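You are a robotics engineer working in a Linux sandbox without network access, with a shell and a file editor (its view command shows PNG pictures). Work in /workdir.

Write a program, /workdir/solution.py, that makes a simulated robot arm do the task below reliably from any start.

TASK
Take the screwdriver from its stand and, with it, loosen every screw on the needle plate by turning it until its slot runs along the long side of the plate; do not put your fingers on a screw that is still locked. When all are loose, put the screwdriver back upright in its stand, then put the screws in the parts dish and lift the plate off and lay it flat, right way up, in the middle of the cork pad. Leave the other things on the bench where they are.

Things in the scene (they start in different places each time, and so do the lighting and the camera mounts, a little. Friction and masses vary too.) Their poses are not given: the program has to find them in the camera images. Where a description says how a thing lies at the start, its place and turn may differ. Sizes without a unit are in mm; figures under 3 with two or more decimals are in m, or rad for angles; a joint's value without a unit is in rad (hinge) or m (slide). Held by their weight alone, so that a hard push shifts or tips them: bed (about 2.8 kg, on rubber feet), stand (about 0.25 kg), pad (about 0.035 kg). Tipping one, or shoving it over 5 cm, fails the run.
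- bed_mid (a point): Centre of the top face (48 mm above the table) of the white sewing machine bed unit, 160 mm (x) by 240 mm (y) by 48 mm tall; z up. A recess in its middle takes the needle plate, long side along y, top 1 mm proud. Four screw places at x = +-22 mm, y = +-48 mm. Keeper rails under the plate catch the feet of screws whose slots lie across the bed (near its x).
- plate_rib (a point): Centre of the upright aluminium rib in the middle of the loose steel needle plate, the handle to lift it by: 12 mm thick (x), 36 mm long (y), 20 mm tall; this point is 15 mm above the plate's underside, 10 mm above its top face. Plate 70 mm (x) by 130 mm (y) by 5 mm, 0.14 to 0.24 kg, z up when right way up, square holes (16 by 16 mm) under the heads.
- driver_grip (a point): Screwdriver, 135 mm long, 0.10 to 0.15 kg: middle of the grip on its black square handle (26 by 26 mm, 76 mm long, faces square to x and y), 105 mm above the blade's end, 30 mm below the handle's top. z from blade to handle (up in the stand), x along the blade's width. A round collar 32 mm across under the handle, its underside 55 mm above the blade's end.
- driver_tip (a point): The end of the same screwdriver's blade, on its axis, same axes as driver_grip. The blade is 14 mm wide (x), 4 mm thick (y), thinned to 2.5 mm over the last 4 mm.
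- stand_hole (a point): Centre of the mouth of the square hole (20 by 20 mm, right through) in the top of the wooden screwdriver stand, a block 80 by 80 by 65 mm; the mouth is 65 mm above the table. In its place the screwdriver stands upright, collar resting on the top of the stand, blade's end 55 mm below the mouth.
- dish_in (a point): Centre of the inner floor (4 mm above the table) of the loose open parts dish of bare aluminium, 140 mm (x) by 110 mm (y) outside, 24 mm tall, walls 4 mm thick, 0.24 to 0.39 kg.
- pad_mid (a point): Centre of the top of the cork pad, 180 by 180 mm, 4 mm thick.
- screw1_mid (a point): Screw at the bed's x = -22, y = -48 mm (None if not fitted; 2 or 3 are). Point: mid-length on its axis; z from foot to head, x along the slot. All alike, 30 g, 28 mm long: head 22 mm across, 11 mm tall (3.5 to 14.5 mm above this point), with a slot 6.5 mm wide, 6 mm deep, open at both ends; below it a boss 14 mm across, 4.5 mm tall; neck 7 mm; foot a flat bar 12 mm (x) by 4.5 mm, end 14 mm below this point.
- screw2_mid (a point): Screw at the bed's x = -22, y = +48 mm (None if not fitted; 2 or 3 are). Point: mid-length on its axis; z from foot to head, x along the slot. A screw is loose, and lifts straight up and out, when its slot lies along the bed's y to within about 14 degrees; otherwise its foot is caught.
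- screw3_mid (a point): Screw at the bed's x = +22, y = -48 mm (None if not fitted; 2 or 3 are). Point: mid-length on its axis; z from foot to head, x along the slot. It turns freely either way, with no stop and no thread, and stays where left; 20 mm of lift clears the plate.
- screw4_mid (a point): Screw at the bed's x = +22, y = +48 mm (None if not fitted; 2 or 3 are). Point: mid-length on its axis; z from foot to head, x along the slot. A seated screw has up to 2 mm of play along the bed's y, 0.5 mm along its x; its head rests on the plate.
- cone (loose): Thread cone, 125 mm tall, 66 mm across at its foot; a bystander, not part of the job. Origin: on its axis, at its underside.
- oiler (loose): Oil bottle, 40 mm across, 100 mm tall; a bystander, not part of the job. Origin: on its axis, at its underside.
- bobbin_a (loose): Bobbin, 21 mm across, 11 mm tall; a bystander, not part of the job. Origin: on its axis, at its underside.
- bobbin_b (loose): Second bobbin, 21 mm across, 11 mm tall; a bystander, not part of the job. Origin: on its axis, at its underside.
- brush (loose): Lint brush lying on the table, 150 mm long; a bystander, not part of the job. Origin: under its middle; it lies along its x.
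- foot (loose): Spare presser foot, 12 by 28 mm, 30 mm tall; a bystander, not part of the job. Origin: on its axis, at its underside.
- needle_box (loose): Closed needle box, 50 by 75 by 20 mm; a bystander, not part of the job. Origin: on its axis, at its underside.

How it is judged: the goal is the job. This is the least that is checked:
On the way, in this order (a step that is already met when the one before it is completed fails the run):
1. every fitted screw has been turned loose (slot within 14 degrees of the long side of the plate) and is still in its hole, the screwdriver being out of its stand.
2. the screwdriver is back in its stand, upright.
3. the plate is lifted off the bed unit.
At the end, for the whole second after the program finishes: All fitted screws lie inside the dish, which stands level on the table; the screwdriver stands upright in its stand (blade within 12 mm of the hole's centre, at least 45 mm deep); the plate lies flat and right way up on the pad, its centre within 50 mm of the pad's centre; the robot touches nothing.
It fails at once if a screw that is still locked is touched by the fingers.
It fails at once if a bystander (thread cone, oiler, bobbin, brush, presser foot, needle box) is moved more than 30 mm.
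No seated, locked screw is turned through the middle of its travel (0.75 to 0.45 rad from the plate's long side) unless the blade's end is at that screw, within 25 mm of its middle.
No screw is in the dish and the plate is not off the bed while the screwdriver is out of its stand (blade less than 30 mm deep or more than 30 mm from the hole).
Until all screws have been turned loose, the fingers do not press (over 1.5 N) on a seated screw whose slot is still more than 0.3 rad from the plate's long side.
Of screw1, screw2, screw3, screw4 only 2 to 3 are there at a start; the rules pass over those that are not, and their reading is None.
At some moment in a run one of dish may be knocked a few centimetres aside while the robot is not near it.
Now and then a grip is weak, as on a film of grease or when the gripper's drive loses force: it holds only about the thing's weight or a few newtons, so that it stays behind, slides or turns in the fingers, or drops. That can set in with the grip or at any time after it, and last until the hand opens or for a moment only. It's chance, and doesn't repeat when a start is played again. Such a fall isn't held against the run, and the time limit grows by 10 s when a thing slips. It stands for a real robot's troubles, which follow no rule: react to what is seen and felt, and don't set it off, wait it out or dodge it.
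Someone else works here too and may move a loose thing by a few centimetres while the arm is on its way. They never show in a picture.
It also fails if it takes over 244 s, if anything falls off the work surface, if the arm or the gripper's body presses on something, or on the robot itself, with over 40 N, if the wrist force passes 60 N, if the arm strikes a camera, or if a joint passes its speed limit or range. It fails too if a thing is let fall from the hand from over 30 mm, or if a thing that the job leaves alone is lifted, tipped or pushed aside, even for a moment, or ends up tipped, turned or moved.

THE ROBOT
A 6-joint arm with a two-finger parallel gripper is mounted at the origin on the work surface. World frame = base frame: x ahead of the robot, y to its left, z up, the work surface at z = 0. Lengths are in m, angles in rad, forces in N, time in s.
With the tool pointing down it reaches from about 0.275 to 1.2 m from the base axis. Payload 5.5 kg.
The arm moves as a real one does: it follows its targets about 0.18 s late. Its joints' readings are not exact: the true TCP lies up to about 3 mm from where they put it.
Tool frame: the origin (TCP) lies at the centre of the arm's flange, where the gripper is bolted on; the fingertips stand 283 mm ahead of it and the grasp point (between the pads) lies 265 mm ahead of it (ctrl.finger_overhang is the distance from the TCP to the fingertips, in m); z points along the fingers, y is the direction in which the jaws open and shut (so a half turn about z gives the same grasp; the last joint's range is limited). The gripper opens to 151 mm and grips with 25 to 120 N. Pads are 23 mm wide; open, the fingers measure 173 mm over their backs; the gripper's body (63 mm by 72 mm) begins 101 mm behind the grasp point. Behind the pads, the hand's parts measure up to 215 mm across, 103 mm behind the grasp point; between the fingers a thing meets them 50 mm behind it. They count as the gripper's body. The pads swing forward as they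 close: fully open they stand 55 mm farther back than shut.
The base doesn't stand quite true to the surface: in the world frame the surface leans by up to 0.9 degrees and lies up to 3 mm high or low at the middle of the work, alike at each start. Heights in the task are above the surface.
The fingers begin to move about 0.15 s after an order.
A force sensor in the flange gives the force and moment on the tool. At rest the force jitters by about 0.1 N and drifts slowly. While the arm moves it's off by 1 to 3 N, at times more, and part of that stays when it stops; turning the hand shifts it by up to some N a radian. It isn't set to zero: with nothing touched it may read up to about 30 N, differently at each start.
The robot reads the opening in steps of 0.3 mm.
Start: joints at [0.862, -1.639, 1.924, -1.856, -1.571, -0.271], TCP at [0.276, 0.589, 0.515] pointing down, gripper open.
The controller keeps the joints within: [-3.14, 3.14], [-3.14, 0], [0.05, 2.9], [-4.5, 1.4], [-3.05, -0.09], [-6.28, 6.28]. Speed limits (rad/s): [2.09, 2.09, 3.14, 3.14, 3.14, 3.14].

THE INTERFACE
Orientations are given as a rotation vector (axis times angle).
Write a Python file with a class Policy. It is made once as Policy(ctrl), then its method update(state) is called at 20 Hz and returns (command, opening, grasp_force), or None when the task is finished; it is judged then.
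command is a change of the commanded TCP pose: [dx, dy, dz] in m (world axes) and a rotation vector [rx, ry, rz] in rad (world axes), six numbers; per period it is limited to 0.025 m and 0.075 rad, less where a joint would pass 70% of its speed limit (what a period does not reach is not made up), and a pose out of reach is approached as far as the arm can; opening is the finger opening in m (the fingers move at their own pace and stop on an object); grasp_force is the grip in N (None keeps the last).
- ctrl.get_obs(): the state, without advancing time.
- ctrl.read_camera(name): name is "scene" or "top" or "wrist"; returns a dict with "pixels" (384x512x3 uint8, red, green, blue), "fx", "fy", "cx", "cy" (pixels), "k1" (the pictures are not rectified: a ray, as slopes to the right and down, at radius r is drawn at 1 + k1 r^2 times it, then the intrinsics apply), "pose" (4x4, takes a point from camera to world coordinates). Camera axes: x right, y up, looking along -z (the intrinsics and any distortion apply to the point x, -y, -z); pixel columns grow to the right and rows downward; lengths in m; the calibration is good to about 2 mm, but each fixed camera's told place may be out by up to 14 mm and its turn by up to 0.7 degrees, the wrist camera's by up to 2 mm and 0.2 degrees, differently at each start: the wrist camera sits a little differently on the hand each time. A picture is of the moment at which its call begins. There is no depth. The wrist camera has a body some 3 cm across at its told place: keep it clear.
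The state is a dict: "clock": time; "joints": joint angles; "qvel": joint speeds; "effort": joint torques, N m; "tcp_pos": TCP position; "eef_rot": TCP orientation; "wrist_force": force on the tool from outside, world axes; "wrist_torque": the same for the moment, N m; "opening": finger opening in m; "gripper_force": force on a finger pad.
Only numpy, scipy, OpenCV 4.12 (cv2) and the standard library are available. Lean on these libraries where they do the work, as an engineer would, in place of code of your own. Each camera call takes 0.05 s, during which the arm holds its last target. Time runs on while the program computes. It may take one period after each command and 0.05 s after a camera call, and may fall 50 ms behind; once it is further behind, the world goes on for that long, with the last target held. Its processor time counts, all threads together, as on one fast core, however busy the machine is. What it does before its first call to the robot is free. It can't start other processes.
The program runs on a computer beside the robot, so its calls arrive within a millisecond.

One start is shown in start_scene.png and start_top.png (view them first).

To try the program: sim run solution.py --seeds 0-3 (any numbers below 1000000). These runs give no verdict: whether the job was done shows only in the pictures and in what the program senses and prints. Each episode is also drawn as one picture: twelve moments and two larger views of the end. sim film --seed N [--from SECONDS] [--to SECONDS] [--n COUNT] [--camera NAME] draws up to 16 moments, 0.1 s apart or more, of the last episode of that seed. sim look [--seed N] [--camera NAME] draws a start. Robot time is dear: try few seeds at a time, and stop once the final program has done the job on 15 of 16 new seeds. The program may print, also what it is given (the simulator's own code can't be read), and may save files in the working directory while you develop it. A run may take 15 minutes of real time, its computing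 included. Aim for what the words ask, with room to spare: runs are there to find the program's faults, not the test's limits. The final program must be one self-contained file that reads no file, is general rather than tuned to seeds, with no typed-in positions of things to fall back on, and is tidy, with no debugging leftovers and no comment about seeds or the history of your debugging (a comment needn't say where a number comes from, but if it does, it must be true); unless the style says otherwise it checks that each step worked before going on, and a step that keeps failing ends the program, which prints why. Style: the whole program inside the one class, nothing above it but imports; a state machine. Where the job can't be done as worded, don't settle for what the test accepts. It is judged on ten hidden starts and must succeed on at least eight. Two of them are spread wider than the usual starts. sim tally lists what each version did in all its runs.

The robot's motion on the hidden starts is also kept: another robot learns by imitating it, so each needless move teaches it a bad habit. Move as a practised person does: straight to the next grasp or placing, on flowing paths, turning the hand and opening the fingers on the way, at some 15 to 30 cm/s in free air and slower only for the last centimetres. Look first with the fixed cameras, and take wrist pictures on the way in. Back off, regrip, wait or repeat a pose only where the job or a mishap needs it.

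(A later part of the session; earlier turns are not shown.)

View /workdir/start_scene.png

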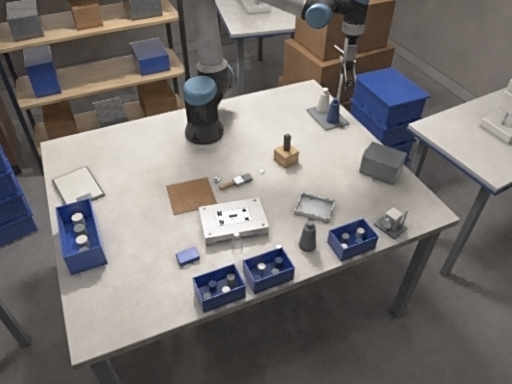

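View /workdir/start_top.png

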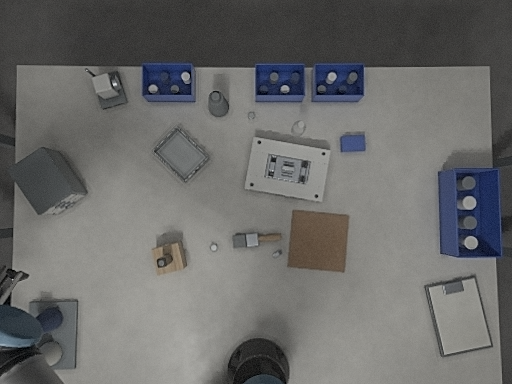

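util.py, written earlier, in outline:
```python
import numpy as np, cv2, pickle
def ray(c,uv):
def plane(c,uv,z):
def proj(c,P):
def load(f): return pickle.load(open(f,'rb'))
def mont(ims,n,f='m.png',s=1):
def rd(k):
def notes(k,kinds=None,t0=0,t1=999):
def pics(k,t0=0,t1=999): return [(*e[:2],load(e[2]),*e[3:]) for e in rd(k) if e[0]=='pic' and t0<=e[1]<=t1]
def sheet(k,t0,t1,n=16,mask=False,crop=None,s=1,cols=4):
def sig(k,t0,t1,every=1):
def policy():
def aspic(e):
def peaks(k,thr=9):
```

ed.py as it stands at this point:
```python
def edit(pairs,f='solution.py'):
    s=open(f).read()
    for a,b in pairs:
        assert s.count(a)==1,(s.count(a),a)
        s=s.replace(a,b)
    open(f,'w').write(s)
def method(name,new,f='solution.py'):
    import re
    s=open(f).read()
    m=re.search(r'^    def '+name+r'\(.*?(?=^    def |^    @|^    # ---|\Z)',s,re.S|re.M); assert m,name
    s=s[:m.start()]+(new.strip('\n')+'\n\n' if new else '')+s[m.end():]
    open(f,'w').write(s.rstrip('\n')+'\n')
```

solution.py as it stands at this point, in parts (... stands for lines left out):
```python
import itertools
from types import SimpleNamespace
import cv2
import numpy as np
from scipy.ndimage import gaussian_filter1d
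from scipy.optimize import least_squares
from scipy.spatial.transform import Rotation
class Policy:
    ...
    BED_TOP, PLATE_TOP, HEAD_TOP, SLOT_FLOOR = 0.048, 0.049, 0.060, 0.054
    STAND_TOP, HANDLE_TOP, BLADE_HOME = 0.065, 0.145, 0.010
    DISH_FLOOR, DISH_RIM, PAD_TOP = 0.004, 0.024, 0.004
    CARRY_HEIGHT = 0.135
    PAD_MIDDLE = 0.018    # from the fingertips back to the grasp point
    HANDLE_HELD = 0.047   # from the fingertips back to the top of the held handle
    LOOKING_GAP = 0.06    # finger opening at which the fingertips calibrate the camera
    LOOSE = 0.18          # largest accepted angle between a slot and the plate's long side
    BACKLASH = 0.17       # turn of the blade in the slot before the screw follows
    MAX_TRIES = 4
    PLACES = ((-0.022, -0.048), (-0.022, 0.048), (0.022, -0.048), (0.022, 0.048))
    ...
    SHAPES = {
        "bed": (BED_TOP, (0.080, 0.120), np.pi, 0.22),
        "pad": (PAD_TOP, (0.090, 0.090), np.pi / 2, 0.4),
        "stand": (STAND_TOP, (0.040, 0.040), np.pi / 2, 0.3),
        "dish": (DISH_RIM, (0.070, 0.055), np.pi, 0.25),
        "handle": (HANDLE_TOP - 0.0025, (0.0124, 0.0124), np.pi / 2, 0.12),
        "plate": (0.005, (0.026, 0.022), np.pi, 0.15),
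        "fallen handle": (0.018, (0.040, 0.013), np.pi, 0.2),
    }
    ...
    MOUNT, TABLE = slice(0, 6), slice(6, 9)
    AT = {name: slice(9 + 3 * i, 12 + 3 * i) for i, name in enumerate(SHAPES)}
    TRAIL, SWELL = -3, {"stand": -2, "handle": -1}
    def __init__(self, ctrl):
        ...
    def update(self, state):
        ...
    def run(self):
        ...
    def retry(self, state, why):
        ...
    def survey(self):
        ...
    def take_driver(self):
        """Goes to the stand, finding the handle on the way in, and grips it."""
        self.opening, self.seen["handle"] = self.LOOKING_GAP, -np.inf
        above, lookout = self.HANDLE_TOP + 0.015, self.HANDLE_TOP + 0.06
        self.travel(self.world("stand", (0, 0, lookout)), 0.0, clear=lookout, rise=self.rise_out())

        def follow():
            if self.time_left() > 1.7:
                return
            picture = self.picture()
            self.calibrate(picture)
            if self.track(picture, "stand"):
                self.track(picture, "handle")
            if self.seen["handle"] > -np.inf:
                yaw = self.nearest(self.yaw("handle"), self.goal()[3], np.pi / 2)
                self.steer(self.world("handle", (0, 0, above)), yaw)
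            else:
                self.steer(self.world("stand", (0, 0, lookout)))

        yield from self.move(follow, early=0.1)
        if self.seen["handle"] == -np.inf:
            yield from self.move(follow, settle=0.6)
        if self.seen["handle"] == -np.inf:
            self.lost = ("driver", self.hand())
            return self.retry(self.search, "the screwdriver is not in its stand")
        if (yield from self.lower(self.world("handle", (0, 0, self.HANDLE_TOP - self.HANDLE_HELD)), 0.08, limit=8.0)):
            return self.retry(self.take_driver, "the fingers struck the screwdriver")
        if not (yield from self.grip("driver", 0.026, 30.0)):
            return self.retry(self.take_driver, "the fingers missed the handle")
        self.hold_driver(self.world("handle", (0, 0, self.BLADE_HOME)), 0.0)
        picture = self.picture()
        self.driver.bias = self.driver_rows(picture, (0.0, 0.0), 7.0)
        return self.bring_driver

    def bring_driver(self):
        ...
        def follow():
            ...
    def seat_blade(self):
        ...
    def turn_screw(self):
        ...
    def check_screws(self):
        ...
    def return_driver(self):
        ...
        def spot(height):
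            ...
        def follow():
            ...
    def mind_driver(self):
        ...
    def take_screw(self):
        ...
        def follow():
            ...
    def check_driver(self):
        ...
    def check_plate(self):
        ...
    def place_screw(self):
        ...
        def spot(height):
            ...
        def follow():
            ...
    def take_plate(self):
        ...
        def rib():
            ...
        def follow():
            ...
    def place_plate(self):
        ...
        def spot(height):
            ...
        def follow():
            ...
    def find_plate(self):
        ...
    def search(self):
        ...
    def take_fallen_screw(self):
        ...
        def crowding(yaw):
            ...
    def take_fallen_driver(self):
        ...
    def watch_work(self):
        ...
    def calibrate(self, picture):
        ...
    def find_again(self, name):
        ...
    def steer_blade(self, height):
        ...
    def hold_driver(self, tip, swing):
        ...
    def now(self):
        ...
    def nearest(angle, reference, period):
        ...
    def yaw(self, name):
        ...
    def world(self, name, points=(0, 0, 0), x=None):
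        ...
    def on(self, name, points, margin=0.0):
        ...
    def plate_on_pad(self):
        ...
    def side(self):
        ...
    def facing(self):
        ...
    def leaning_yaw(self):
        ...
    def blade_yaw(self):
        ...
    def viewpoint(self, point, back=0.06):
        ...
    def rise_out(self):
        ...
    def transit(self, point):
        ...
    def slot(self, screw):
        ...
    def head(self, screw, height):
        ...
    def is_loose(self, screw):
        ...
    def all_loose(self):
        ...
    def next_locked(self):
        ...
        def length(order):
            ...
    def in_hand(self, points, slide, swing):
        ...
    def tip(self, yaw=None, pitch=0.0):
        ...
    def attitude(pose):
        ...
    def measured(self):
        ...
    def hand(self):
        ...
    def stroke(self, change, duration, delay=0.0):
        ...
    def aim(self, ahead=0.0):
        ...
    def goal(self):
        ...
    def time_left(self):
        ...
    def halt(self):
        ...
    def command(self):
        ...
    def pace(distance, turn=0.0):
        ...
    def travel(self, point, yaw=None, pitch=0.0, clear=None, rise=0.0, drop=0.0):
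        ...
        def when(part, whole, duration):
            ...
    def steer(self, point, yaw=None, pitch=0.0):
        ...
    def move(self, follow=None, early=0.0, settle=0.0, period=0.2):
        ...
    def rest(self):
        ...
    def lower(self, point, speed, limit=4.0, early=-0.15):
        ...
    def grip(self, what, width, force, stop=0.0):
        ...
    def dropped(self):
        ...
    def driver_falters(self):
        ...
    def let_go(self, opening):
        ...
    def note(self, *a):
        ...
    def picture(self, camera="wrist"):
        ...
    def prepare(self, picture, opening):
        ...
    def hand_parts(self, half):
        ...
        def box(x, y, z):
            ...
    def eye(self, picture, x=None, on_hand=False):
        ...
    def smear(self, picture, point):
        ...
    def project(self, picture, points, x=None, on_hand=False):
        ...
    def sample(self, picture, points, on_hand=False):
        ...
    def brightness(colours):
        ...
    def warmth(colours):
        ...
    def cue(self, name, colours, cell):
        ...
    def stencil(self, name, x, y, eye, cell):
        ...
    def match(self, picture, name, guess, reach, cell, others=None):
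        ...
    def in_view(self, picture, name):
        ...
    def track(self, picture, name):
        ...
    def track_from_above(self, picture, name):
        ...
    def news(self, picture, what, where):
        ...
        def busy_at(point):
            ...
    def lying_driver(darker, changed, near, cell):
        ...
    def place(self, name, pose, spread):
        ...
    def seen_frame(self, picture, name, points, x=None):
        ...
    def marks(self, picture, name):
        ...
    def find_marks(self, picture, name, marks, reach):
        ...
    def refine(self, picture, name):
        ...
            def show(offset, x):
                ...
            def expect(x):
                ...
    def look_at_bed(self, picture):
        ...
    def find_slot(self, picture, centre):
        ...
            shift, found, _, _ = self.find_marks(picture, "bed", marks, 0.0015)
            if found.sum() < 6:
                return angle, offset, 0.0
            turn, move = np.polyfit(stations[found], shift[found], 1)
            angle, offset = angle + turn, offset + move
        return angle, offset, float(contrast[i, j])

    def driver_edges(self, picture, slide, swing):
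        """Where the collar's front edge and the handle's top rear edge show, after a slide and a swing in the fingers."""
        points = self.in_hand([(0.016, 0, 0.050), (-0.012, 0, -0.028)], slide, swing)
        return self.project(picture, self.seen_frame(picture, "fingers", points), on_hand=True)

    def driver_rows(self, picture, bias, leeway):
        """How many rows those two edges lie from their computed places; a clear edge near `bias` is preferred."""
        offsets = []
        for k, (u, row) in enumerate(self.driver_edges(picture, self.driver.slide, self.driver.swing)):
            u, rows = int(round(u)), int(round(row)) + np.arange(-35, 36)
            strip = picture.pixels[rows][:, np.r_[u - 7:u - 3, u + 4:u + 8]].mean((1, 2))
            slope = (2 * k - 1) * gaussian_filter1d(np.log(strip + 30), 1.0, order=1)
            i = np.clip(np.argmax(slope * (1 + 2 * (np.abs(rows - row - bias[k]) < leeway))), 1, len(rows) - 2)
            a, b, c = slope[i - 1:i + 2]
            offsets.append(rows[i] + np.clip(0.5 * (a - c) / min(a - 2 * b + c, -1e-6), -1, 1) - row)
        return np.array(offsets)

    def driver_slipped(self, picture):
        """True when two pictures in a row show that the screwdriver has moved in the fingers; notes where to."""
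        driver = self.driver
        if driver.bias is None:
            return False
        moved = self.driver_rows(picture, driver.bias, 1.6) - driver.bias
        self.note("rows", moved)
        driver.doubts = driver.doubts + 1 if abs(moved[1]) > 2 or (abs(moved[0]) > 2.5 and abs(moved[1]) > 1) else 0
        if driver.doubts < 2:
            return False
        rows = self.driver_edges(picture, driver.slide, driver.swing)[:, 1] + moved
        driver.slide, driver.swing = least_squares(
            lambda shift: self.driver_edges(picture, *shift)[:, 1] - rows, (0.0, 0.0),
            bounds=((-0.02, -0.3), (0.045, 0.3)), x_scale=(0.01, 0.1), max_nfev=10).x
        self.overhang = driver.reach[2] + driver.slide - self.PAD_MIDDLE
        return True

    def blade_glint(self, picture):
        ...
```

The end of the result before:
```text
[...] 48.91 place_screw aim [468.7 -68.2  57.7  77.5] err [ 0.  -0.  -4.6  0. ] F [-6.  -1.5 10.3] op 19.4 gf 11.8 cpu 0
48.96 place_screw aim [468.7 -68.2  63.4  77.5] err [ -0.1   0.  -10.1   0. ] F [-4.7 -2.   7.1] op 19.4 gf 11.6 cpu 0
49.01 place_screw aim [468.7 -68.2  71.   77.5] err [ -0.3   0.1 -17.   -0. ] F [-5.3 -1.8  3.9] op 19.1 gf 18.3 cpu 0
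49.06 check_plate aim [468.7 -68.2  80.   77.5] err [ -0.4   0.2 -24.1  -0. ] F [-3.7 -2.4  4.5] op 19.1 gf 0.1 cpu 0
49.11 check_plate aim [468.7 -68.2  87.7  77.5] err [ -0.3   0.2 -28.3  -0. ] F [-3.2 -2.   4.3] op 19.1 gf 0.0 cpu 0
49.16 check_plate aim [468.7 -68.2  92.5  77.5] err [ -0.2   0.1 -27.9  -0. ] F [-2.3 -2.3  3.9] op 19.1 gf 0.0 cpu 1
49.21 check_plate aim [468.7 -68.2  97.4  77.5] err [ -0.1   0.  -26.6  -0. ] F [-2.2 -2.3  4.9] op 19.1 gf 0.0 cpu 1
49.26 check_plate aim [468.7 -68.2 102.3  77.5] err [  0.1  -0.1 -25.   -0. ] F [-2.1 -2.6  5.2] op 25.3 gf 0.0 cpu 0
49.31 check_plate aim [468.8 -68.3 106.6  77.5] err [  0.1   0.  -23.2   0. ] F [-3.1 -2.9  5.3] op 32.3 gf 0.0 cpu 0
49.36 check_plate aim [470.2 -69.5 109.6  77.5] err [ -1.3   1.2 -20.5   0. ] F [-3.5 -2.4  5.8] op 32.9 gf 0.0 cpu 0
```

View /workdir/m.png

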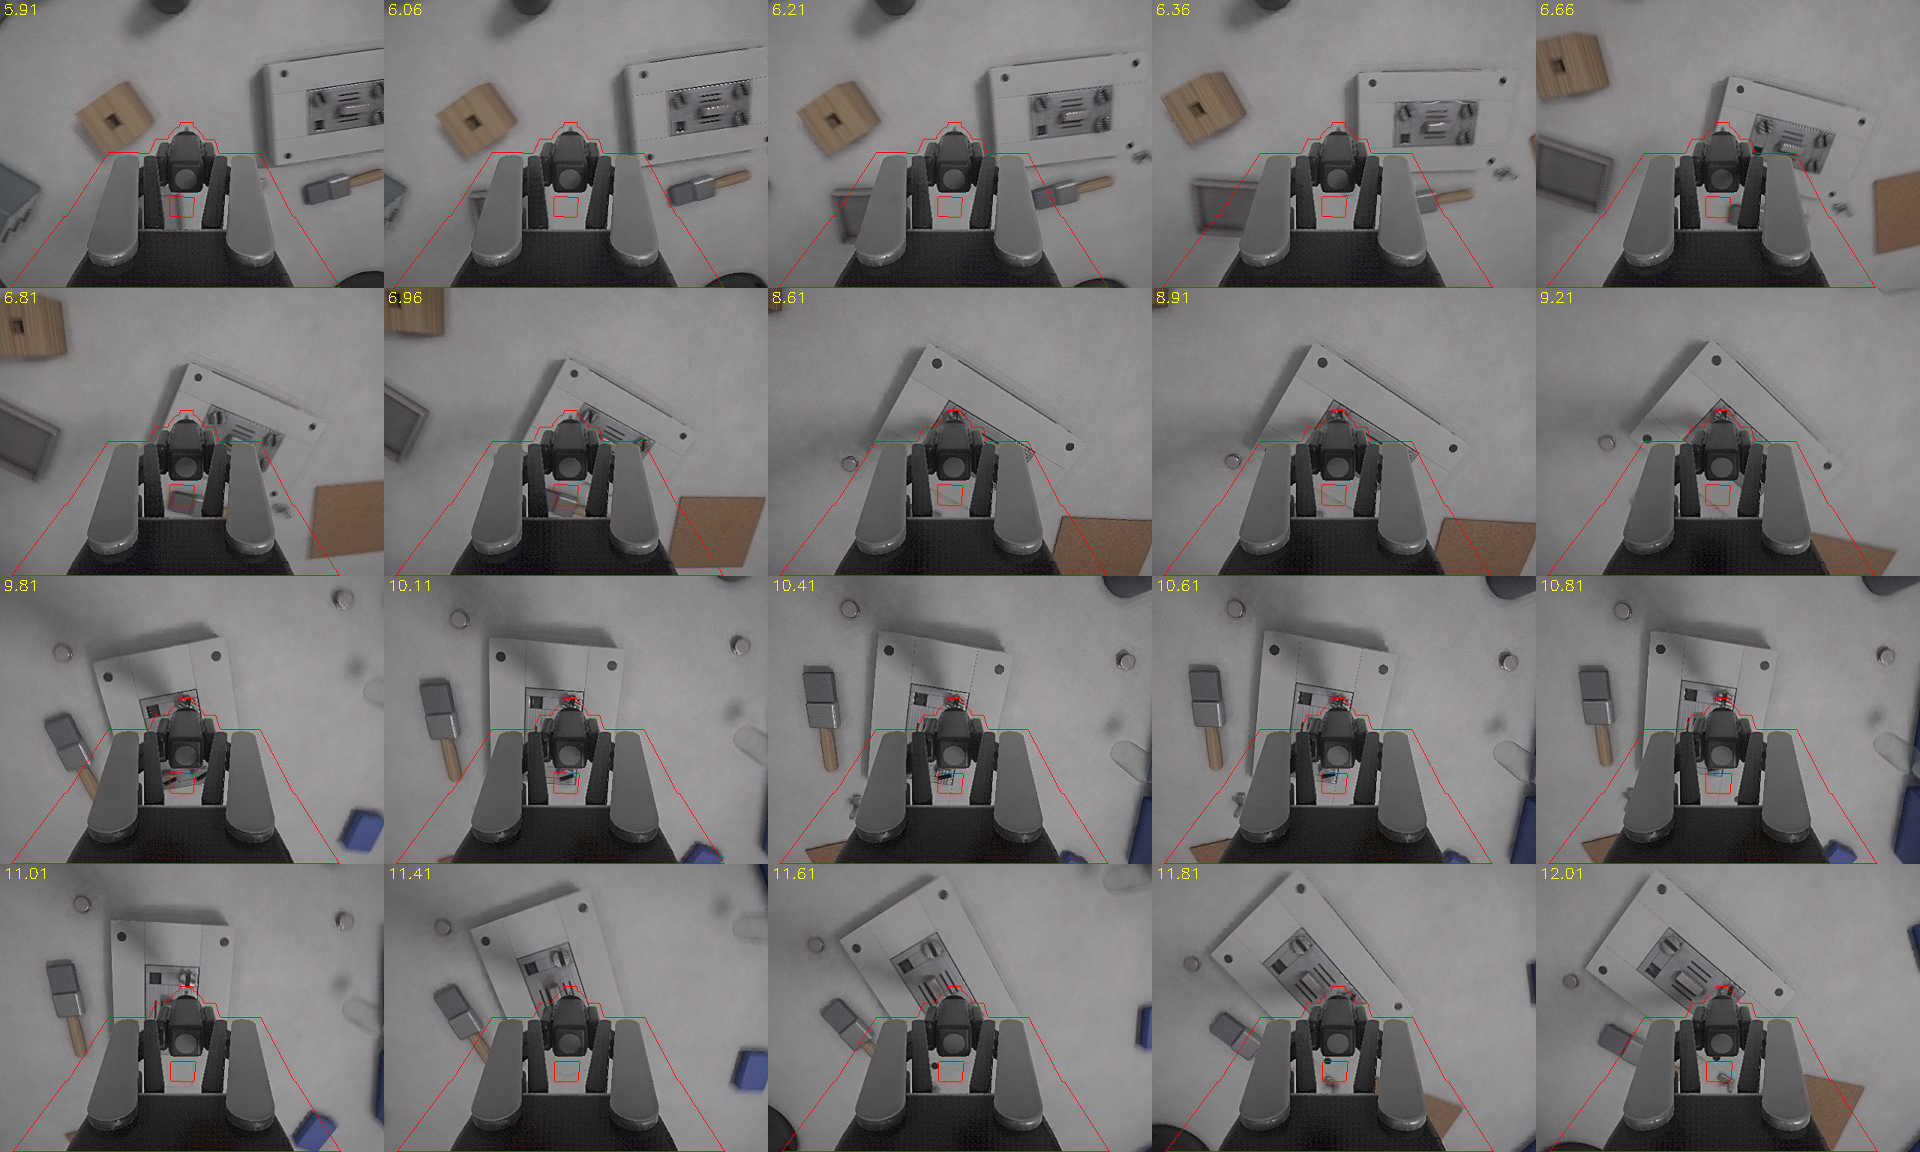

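```bash
cd /workdir && python -c "
from util import *
for k in (23,24,25,26):
    N=[e for e in rd(k) if e[0]=='note']
    t0=[e[1] for e in N if e[2]==('state','bring_driver')];t1=[e[1] for e in N if e[2]==('state','seat_blade')][0]
    print(k,t0,t1,[e for e in rd(k) if e[0]=='obs'][-1][7][-3]); notes(k,['place'],0,t1)
    O=[e for e in rd(k) if e[0]=='obs' and e[5]=='place_screw']
    print([(round(e[1],1),round(e[2]['opening']*1e3,1),round(e[2]['gripper_force'],1)) for e in O[::14]])
sheet(26,46.5,55.5,16,crop=(156,120,356,270),s=2)"
```

View /workdir/m.png

```text
23 [4.7667, 11.4167, 62.675] 13.6167 -0.0006692502573452195
12.62 place [-0.022 -0.048] 0.028 0.22 1.56 -0.27 0.2
12.62 place [-0.022  0.048] 3.081 -0.07 1.51 -0.36 0.2
12.62 place [ 0.022 -0.048] 2.836 -0.02 1.49 -0.51 0.2
12.77 place [-0.022 -0.048] 0.042 0.15 1.56 -0.17 0.2
12.77 place [-0.022  0.048] 3.092 -0.01 1.56 -0.43 0.2
12.77 place [ 0.022 -0.048] 2.808 0.0 1.63 -0.44 0.2
12.92 place [-0.022 -0.048] 0.036 -0.18 1.7 -0.26 0.2
12.92 place [-0.022  0.048] 3.09 0.05 1.52 -0.33 0.3
12.92 place [ 0.022 -0.048] 2.812 0.17 1.42 -0.53 0.2
13.07 place [-0.022 -0.048] 0.035 -0.37 1.51 -0.27 0.3
13.07 place [-0.022  0.048] -0.044 -0.25 1.7 -0.59 0.3
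13.07 place [ 0.022 -0.048] 2.793 0.35 1.51 -0.29 0.3
13.22 place [-0.022 -0.048] 0.037 -0.54 1.77 -0.17 0.3
13.22 place [-0.022  0.048] -0.037 -0.28 1.6 -0.5 0.3
13.22 place [ 0.022 -0.048] 2.801 0.64 1.6 -0.41 0.3
13.37 place [-0.022 -0.048] 0.042 -0.73 1.51 -0.14 0.3
13.37 place [ 0.022 -0.048] 2.831 0.86 1.46 -0.44 0.3
13.52 place [-0.022 -0.048] 0.039 -0.71 1.56 -0.55 0.3
13.52 place [ 0.022 -0.048] 2.834 0.77 1.47 -0.4 0.3
[(74.2, 19.4, 16.0), (74.9, 19.4, 15.7), (75.7, 19.4, 15.7), (76.6, 19.4, 15.7), (77.4, 19.4, 15.7), (82.4, 19.4, 15.9), (83.1, 19.4, 15.6), (83.8, 19.4, 15.5), (84.8, 19.4, 15.5), (85.6, 19.4, 15.5), (86.3, 19.4, 15.5), (91.1, 19.4, 15.5), (91.8, 19.4, 15.5), (92.7, 19.4, 15.5), (93.6, 19.4, 15.5), (94.3, 19.4, 15.5)]
24 [4.075, 10.525, 33.225] 13.175 0.00984228773649753
12.47 place [-0.022 -0.048] 3.062 -0.26 1.27 -0.32 1.8
12.47 place [-0.022  0.048] 0.043 -0.98 0.9 -0.58 1.8
12.47 place [ 0.022 -0.048] 0.369 -0.36 0.86 -0.33 1.7
12.62 place [-0.022  0.048] 0.111 -0.51 0.77 -0.42 1.1
12.62 place [ 0.022 -0.048] 0.414 -0.29 1.07 -0.33 0.8
12.78 place [-0.022  0.048] 0.13 -0.17 0.91 -0.4 0.4
12.78 place [ 0.022 -0.048] 0.422 0.12 1.3 -0.06 0.2
12.93 place [-0.022  0.048] 0.126 0.11 0.73 -0.28 0.4
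12.93 place [ 0.022 -0.048] 0.414 0.31 1.24 0.09 0.6
13.07 place [ 0.022 -0.048] 0.377 0.35 1.23 0.01 0.8
[(47.0, 19.4, 14.7), (47.7, 19.4, 14.3), (48.5, 19.4, 14.3), (49.5, 19.4, 14.3), (50.2, 19.4, 14.3), (54.3, 19.4, 14.5), (55.2, 19.4, 14.5), (56.1, 19.4, 14.5), (56.8, 19.4, 14.5), (61.1, 19.4, 13.9), (61.8, 19.4, 13.9), (62.8, 19.4, 13.9), (63.6, 19.4, 13.9)]
25 [4.55] 6.6 -0.0003702926113422748
5.75 place [-0.022 -0.048] 2.843 -0.09 1.31 -0.17 0.2
5.75 place [0.022 0.048] 2.749 -0.06 1.24 -0.23 0.2
5.9 place [-0.022 -0.048] 2.895 -0.14 1.41 -0.26 0.1
5.9 place [0.022 0.048] 2.741 -0.06 1.18 -0.25 0.2
6.05 place [-0.022 -0.048] 2.878 0.08 1.38 -0.12 0.2
6.05 place [0.022 0.048] 2.741 0.16 1.16 -0.3 0.2
6.2 place [-0.022 -0.048] 2.876 0.02 1.07 -0.14 0.2
6.2 place [0.022 0.048] 2.771 0.03 1.08 -0.35 0.2
6.35 place [-0.022 -0.048] 2.89 -0.19 1.11 -0.25 0.2
6.35 place [0.022 0.048] 2.763 0.03 1.07 -0.37 0.1
6.5 place [-0.022 -0.048] 2.895 -0.13 1.05 -0.14 0.1
6.5 place [0.022 0.048] 2.78 0.07 1.11 -0.22 0.1
[]
26 [4.6083] 7.0583 0.0128487271463836
5.96 place [0.022 0.048] 0.28 3.32 0.52 0.07 1.5
6.11 place [-0.022 -0.048] 0.645 3.51 0.31 -0.06 1.5
6.11 place [ 0.022 -0.048] 0.626 3.06 0.39 0.02 1.4
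6.11 place [0.022 0.048] 0.601 1.52 0.38 0.18 1.6
6.26 place [0.022 0.048] 0.487 1.47 0.38 0.15 1.9
6.56 place [0.022 0.048] 0.526 0.87 0.62 0.0 1.9
6.71 place [0.022 0.048] 0.414 1.02 0.64 0.14 1.8
6.86 place [0.022 0.048] 0.545 -0.73 0.65 -0.12 1.8
[(33.9, 19.4, 11.4), (34.6, 19.1, 0.4), (35.3, 19.1, 0.4), (36.3, 19.1, 0.4), (37.1, 19.1, 0.4), (37.8, 19.1, 1.9), (42.2, 19.4, 12.6), (43.0, 19.4, 12.6), (44.0, 19.4, 12.7), (44.7, 19.4, 12.6), (52.3, 19.1, 18.1), (53.0, 19.1, 6.4), (53.8, 19.1, 6.4), (54.8, 19.1, 6.4), (55.5, 19.1, 6.4), (56.2, 40.0, 0.0)]
```

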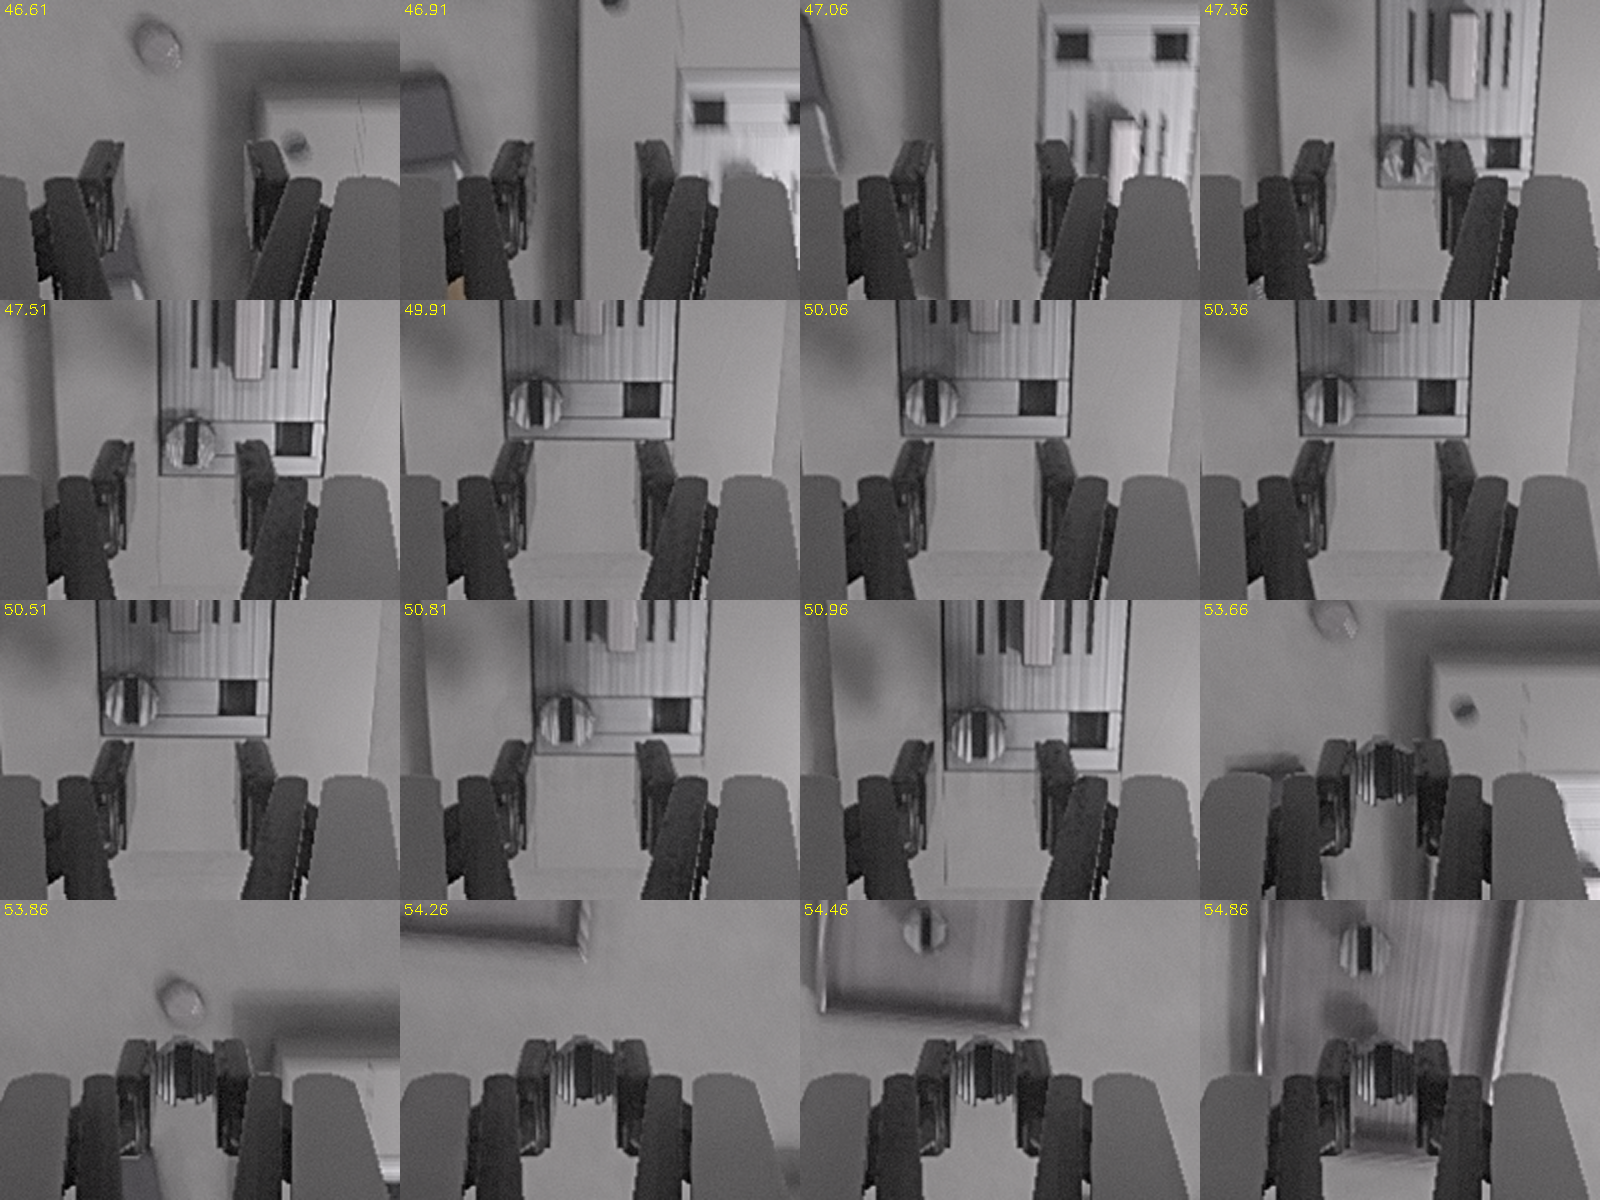

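```bash
cd /workdir && cp solution.py v14.py && cat > e20.py <<'E'
from ed import *
method('driver_edges','''
    def driver_marks(self, picture, slide, swing):
        """Where the collar's front edge and the disc on the handle's top show, after a slide and a swing in the fingers."""
        points = self.in_hand([(0.016, 0, 0.050), (0, 0, -0.029)], slide, swing)
        return self.project(picture, self.seen_frame(picture, "fingers", points), on_hand=True)
''')
method('driver_rows','''
    def find_disc(self, picture):
        """The slide in the fingers that would put the light disc on the handle's top where it shows."""
        slides, around = np.arange(-0.03, 0.05, 0.0005), np.linspace(0, 2 * np.pi, 24, endpoint=False)
        side, radius, slide, angle = np.meshgrid((-0.0007, 0, 0.0007), (0.007, 0.0085), slides, around, indexing="ij")
        rings = np.stack([radius * np.cos(angle), radius * np.sin(angle) + side, slide - 0.029], -1).reshape(-1, 3)
        points = self.seen_frame(picture, "fingers", self.in_hand(rings, 0.0, self.driver.swing))
        colours = self.sample(picture, points.reshape(-1, len(around), 3), on_hand=True)[0]
        light = np.log(self.brightness(colours) + 10).reshape(side.shape)
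        score = gaussian_filter1d(np.clip(light[:, 0] - light[:, 1], -0.15, 0.15).mean(-1), 1.5, axis=1)
        return slides[score.max(0).argmax()]

    def driver_rows(self, picture, bias, leeway):
        """How many rows those two marks lie from their computed places; a collar that fits a plain slide is preferred."""
        driver = self.driver
        expected = self.driver_marks(picture, driver.slide, driver.swing)
        (u, collar), (_, disc) = self.driver_marks(picture, self.find_disc(picture), driver.swing)
        u, rows = int(round(u)), int(round(collar)) + np.arange(-20, 21)
        strip = picture.pixels[rows][:, np.r_[u - 7:u - 3, u + 4:u + 8]].mean((1, 2))
        slope = -gaussian_filter1d(np.log(strip + 30), 1.0, order=1)
        i = np.clip(np.argmax(slope * (1 + 2 * (np.abs(rows - collar - bias) < leeway))), 1, len(rows) - 2)
        a, b, c = slope[i - 1:i + 2]
        return (rows[i] + np.clip(0.5 * (a - c) / min(a - 2 * b + c, -1e-6), -1, 1), disc) - expected[:, 1]
''')
s=open('solution.py').read().replace('driver_edges','driver_marks');open('solution.py','w').write(s)
edit([
('self.driver_rows(picture, (0.0, 0.0), 7.0)','self.driver_rows(picture, 0.0, 7.0)'),
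('self.driver_rows(picture, driver.bias, 1.6) - driver.bias','self.driver_rows(picture, driver.bias[0], 3.0) - driver.bias'),
])
E
python e20.py; cat > t11.py <<'E'
from util import *
import time
from types import SimpleNamespace as NS
np.set_printoptions(precision=1,suppress=True,linewidth=250)
for k in range(15,27):
    P=policy();P.held='driver'
    E=[e for e in rd(k) if e[0]=='pic' and e[4]=='driver' and 'wrist' in e[2]];out=[];ev=[];last=-9
    G=[e[1] for e in rd(k) if e[0]=='note' and e[2]==('state','bring_driver')]
    for e in E:
        pic=NS(**{"spin":np.zeros(3),"velocity":np.zeros(3),**load(e[2])});P.x[:9]=e[3][:9]
        if any(0<=g-e[1]<0.2 for g in G):
            P.driver=NS(reach=np.array([0,0,.105]),slide=0.,swing=0.,doubts=0);P.driver.bias=P.driver_rows(pic,0.,7.);ev.append(('bias',P.driver.bias));continue
        if k==23 and 32<e[1]<62: continue
        P.note=lambda *a: out.append(a[1])
        t=time.process_time()
        if P.driver_slipped(pic): ev.append((round(e[1],1),round(P.driver.slide*1e3,1),round(P.driver.swing,3)))
        t=time.process_time()-t
    out=np.array(out);print(k,ev,'\n   ',np.percentile(out,[2,50,98],axis=0).T.ravel(),round(t*1e3))
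E
python t11.py
```

```text
15 [('bias', array([5.9, 7.2])), ('bias', array([5.9, 7.2])), (5.5, np.float64(4.2), np.float64(0.006)), ('bias', array([3.6, 4.3])), ('bias', array([3.8, 4.3]))] 
    [-0.8  0.   1.2 -1.6  0.2  0.5] 3
16 [('bias', array([2.5, 1.6])), ('bias', array([2.6, 1.6]))] 
    [ 0.4  0.7  1.1 -0.4 -0.   0.8] 4
17 [('bias', array([2.5, 2.7])), ('bias', array([2.5, 2.3]))] 
    [0.2 0.8 1.6 0.  0.4 0.4] 3
18 [('bias', array([1.9, 1.2])), ('bias', array([1.8, 1.2]))] 
    [ 0.4  0.7  1.3 -0.8 -0.4  0. ] 3
19 [('bias', array([2.4, 2.8])), ('bias', array([2.5, 2.8]))] 
    [-0.1  0.4  1.1 -0.4 -0.2  0.4] 3
20 [('bias', array([3.3, 3.1])), ('bias', array([3.2, 3.1]))] 
    [ 0.2  0.7  1.  -0.6 -0.   0. ] 3
21 [('bias', array([3.9, 4. ])), ('bias', array([3.9, 4. ])), (9.1, np.float64(-5.4), np.float64(-0.017)), ('bias', array([2.6, 1.6])), ('bias', array([2.6, 1.6]))] 
    [-1.   0.5  1.6 -0.4  0.   0.9] 3
22 [('bias', array([3.8, 5.6])), ('bias', array([3.7, 5.6])), (22.6, np.float64(-1.9), np.float64(0.014))] 
    [-0.5 -0.1  1.3 -1.5  0.5  2.2] 3
23 [('bias', array([2.6, 1.6])), ('bias', array([2.7, 1.6])), (5.1, np.float64(11.7), np.float64(-0.002)), (5.2, np.float64(16.8), np.float64(-0.005)), ('bias', array([2.2, 0.4])), ('bias', array([2.3, 0.4])), ('bias', array([2.9, 2.8])), ('bias', array([2.8, 2.8]))] 
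    [-1.   0.7  1.2 -2.6  0.   0.8] 3
24 [('bias', array([3.2, 5.2])), ('bias', array([3. , 5.2])), (4.4, np.float64(11.7), np.float64(-0.002)), (4.5, np.float64(17.6), np.float64(-0.004)), ('bias', array([2. , 1.6])), ('bias', array([1.9, 1.6])), (23.5, np.float64(3.0), np.float64(-0.0)), ('bias', array([2.4, 2. ])), ('bias', array([2.4, 1.6]))] 
    [-1.5  0.4  1.1 -3.4 -0.   0.8] 3
25 [('bias', array([2.8, 2.3])), ('bias', array([2.9, 2.3]))] 
    [ 0.1  0.4  1.  -0.4  0.4  0.4] 3
26 [('bias', array([4.1, 4.3])), ('bias', array([4.1, 4.3]))] 
    [ 0.3  0.8  1.7 -0.4  0.   0.4] 3
```

```bash
cd /workdir && python - <<'E'
from ed import *
edit([('np.meshgrid((-0.0007, 0, 0.0007), (0.007, 0.0085), slides, around, indexing="ij")','np.meshgrid(sides, (0.007, 0.0085), slides, around, indexing="ij")'),
('        slides, around = np.arange(-0.03, 0.05, 0.0005), np.linspace(0, 2 * np.pi, 24, endpoint=False)\n','        sides, slides = np.linspace(-0.0016, 0.0016, 5), np.arange(-0.03, 0.05, 0.0005)\n        around = np.linspace(0, 2 * np.pi, 24, endpoint=False)\n')])
E
python t11.py | grep -A1 -E '^(15|19|21|22|24)' | sed 's/np.float64//g'
```

```text
15 [('bias', array([5.9, 7.2])), ('bias', array([5.9, 7.2])), (5.5, (4.2), (0.006)), ('bias', array([3.6, 4.3])), ('bias', array([3.8, 4.3]))] 
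    [-0.8  0.   1.2 -1.6  0.   0.4] 6
--
19 [('bias', array([2.4, 2.8])), ('bias', array([2.5, 2.8]))] 
    [-0.1  0.4  1.1 -0.4 -0.2  0.4] 7
--
21 [('bias', array([3.9, 4. ])), ('bias', array([3.9, 4. ])), (9.1, (-5.4), (-0.017)), ('bias', array([2.6, 1.6])), ('bias', array([2.6, 1.6]))] 
    [-1.   0.5  1.6 -0.4  0.   0.9] 6
22 [('bias', array([3.8, 5.6])), ('bias', array([3.7, 5.6])), (15.3, (-2.2), (0.016)), (22.0, (0.1), (0.005))] 
    [-0.4  0.1  1.3 -2.2  0.   2.4] 6
--
24 [('bias', array([3.2, 5.2])), ('bias', array([3. , 5.2])), (4.4, (11.7), (-0.002)), (4.5, (17.6), (-0.004)), ('bias', array([2. , 1.6])), ('bias', array([1.9, 1.6])), (23.5, (3.0), (-0.0)), ('bias', array([2.4, 2. ])), ('bias', array([2.4, 1.6]))] 
    [-1.5  0.4  1.1 -3.4 -0.   0.8] 5
```

```bash
cd /workdir && python -c "
from util import *
sheet(22,9,23,30,crop=(215,200,290,270),s=4,cols=8)"
```

View /workdir/m.png

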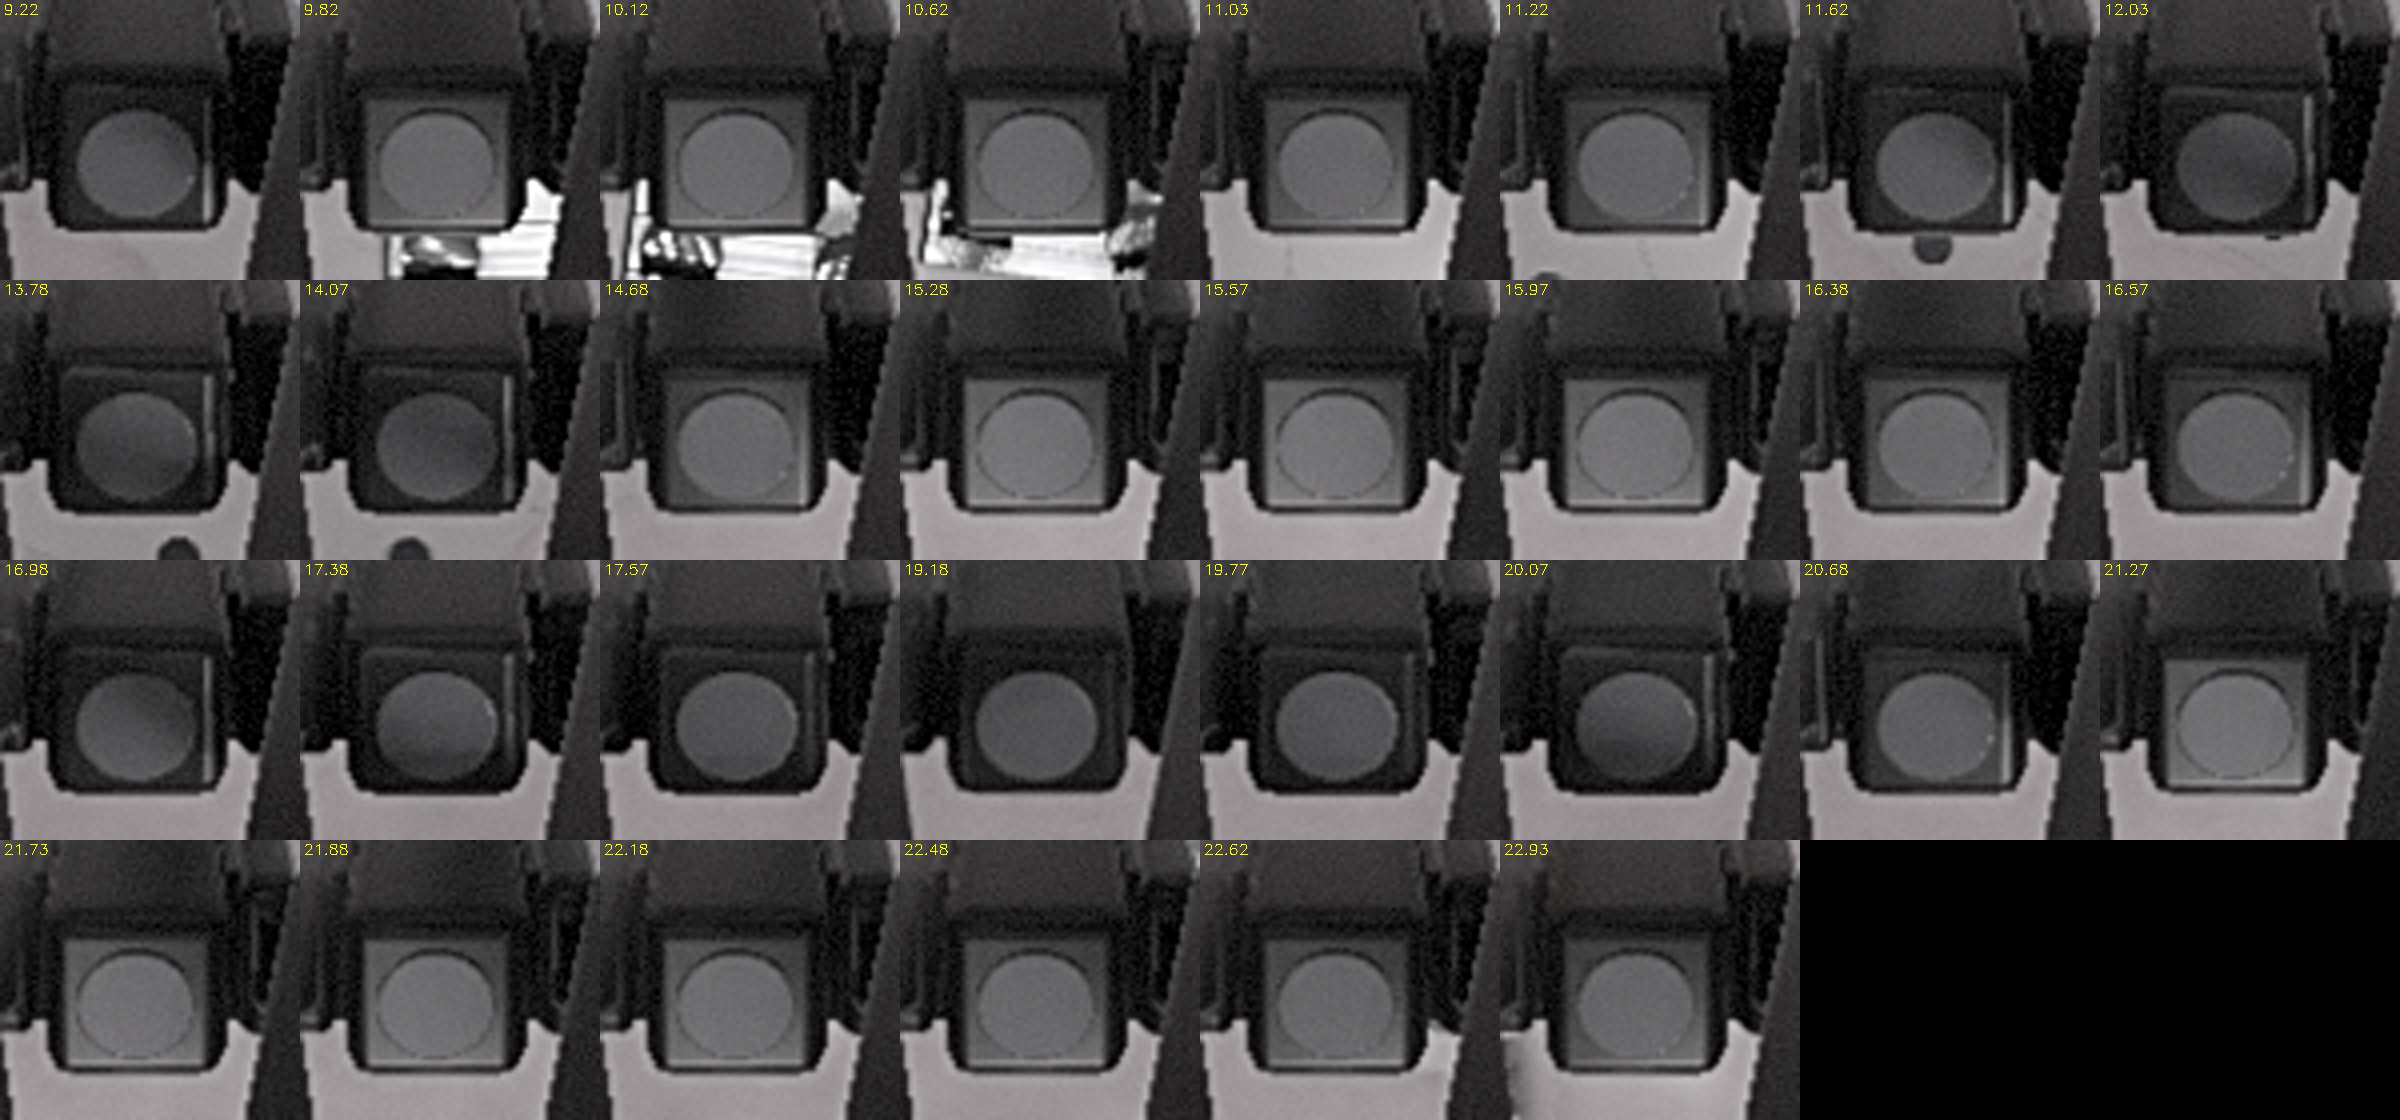

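```bash
cd /workdir && for r in "0.0068, 0.008" "0.0068, 0.0077" "0.007, 0.0082"; do sed -i -E "s/np.meshgrid\(sides, \([0-9., ]+\),/np.meshgrid(sides, ($r),/" solution.py; echo $r; python t11.py | sed "s/np.float64//g; s/('bias', array(\[[0-9. ,-]*\]))//g" | paste - - ; done
```

```text
0.0068, 0.008
15 [, , (5.5, (3.7), (0.008)), , ] 	    [-1.  -0.   1.2 -1.5  0.4  0.8] 7
16 [, ] 	    [ 0.4  0.7  1.1 -0.2  0.8  1.2] 7
17 [, ] 	    [ 0.2  0.8  1.6 -0.8  0.   0.4] 7
18 [, ] 	    [ 0.4  0.7  1.3 -0.8 -0.4  0. ] 6
19 [, ] 	    [-0.1  0.4  1.1 -0.4 -0.   0.4] 7
20 [, ] 	    [ 0.2  0.7  1.  -0.6 -0.4  0. ] 6
21 [, , (9.1, (-5.4), (-0.017)), , ] 	    [-1.   0.5  1.6 -0.4  0.   0.9] 7
22 [, ] 	    [-0.9 -0.1  1.3 -0.   0.5  1.3] 7
23 [, , (5.1, (11.2), (-0.0)), (5.2, (16.2), (-0.003)), , , , ] 	    [-1.   0.7  1.2 -2.4  0.4  1.2] 7
24 [, , (4.4, (11.7), (-0.002)), (4.5, (17.6), (-0.004)), , , (23.5, (3.0), (-0.0)), , ] 	    [-1.5  0.4  1.1 -3.1 -0.   0.4] 7
25 [, ] 	    [ 0.1  0.4  1.  -0.   0.4  0.8] 8
26 [, ] 	    [ 0.3  0.8  1.7 -0.4  0.   0.4] 6
0.0068, 0.0077
15 [, , (5.5, (3.3), (0.01)), , ] 	    [-1.  -0.   1.2 -1.3  0.4  0.8] 7
16 [, , (15.0, (-3.5), (0.008)), (15.3, (-1.3), (-0.005))] 	    [-0.2  0.1  1.1 -1.3  0.9  3.2] 7
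17 [, , (4.7, (-3.2), (-0.002)), (5.9, (-0.7), (-0.004))] 	    [-0.7  0.3  1.2 -2.8  0.7  2.6] 6
18 [, ] 	    [ 0.4  0.7  1.3 -2.1  0.   1.6] 6
19 [, ] 	    [-0.1  0.4  1.1 -1.6 -1.2 -0. ] 6
20 [, ] 	    [ 0.2  0.7  1.  -0.4 -0.4  0. ] 6
21 [, , (9.1, (-5.4), (-0.017)), , ] 	    [-1.   0.5  1.6 -0.4  0.   0.9] 7
22 [, ] 	    [-0.9 -0.1  1.3 -0.6  0.5  1.7] 7
23 [, , (5.1, (10.2), (0.004)), (5.2, (17.2), (-0.007)), , , (11.7, (2.2), (-0.022)), (15.7, (-1.2), (-0.011)), , ] 	    [-1.  -0.1  0.7 -2.9 -0.1  2.1] 6
24 [, , (4.4, (10.8), (0.002)), (4.5, (18.0), (-0.006)), , , (23.5, (3.5), (-0.003)), , , (35.0, (-2.7), (0.012)), (38.0, (-0.3), (-0.01)), (38.3, (-2.1), (0.004))] 	    [-1.5  0.3  1.  -3.8 -0.4  2. ] 7
25 [, ] 	    [ 0.1  0.4  1.  -0.4  0.   0.4] 6
26 [, ] 	    [ 0.3  0.8  1.7 -0.4  0.4  0.9] 6
0.007, 0.0082
15 [, , (5.5, (4.2), (0.006)), , ] 	    [-0.8  0.   1.2 -1.6  0.4  0.5] 7
16 [, ] 	    [ 0.4  0.7  1.1 -0.   0.8  1.2] 7
17 [, ] 	    [ 0.2  0.8  1.6 -0.4  0.   0.4] 6
18 [, ] 	    [ 0.4  0.7  1.3 -0.4 -0.   0.4] 6
19 [, ] 	    [-0.1  0.4  1.1 -0.8 -0.4  0.4] 6
20 [, ] 	    [ 0.2  0.7  1.  -0.6 -0.4  0.4] 6
21 [, , (9.1, (-5.4), (-0.017)), , ] 	    [-1.   0.5  1.6 -0.8 -0.   0.8] 6
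22 [, ] 	    [-0.9 -0.1  1.3 -0.   0.5  1.5] 7
23 [, , (5.1, (11.7), (-0.002)), (5.2, (16.8), (-0.005)), , , , ] 	    [-1.   0.7  1.2 -2.6  0.4  1.2] 7
24 [, , (4.4, (11.7), (-0.002)), (4.5, (17.6), (-0.004)), , , (23.5, (3.0), (-0.0)), , ] 	    [-1.5  0.4  1.1 -3.1 -0.   0.8] 7
25 [, ] 	    [ 0.1  0.4  1.  -0.4 -0.   0.4] 6
26 [, ] 	    [ 0.3  0.8  1.7 -0.4  0.   0.4] 7
```

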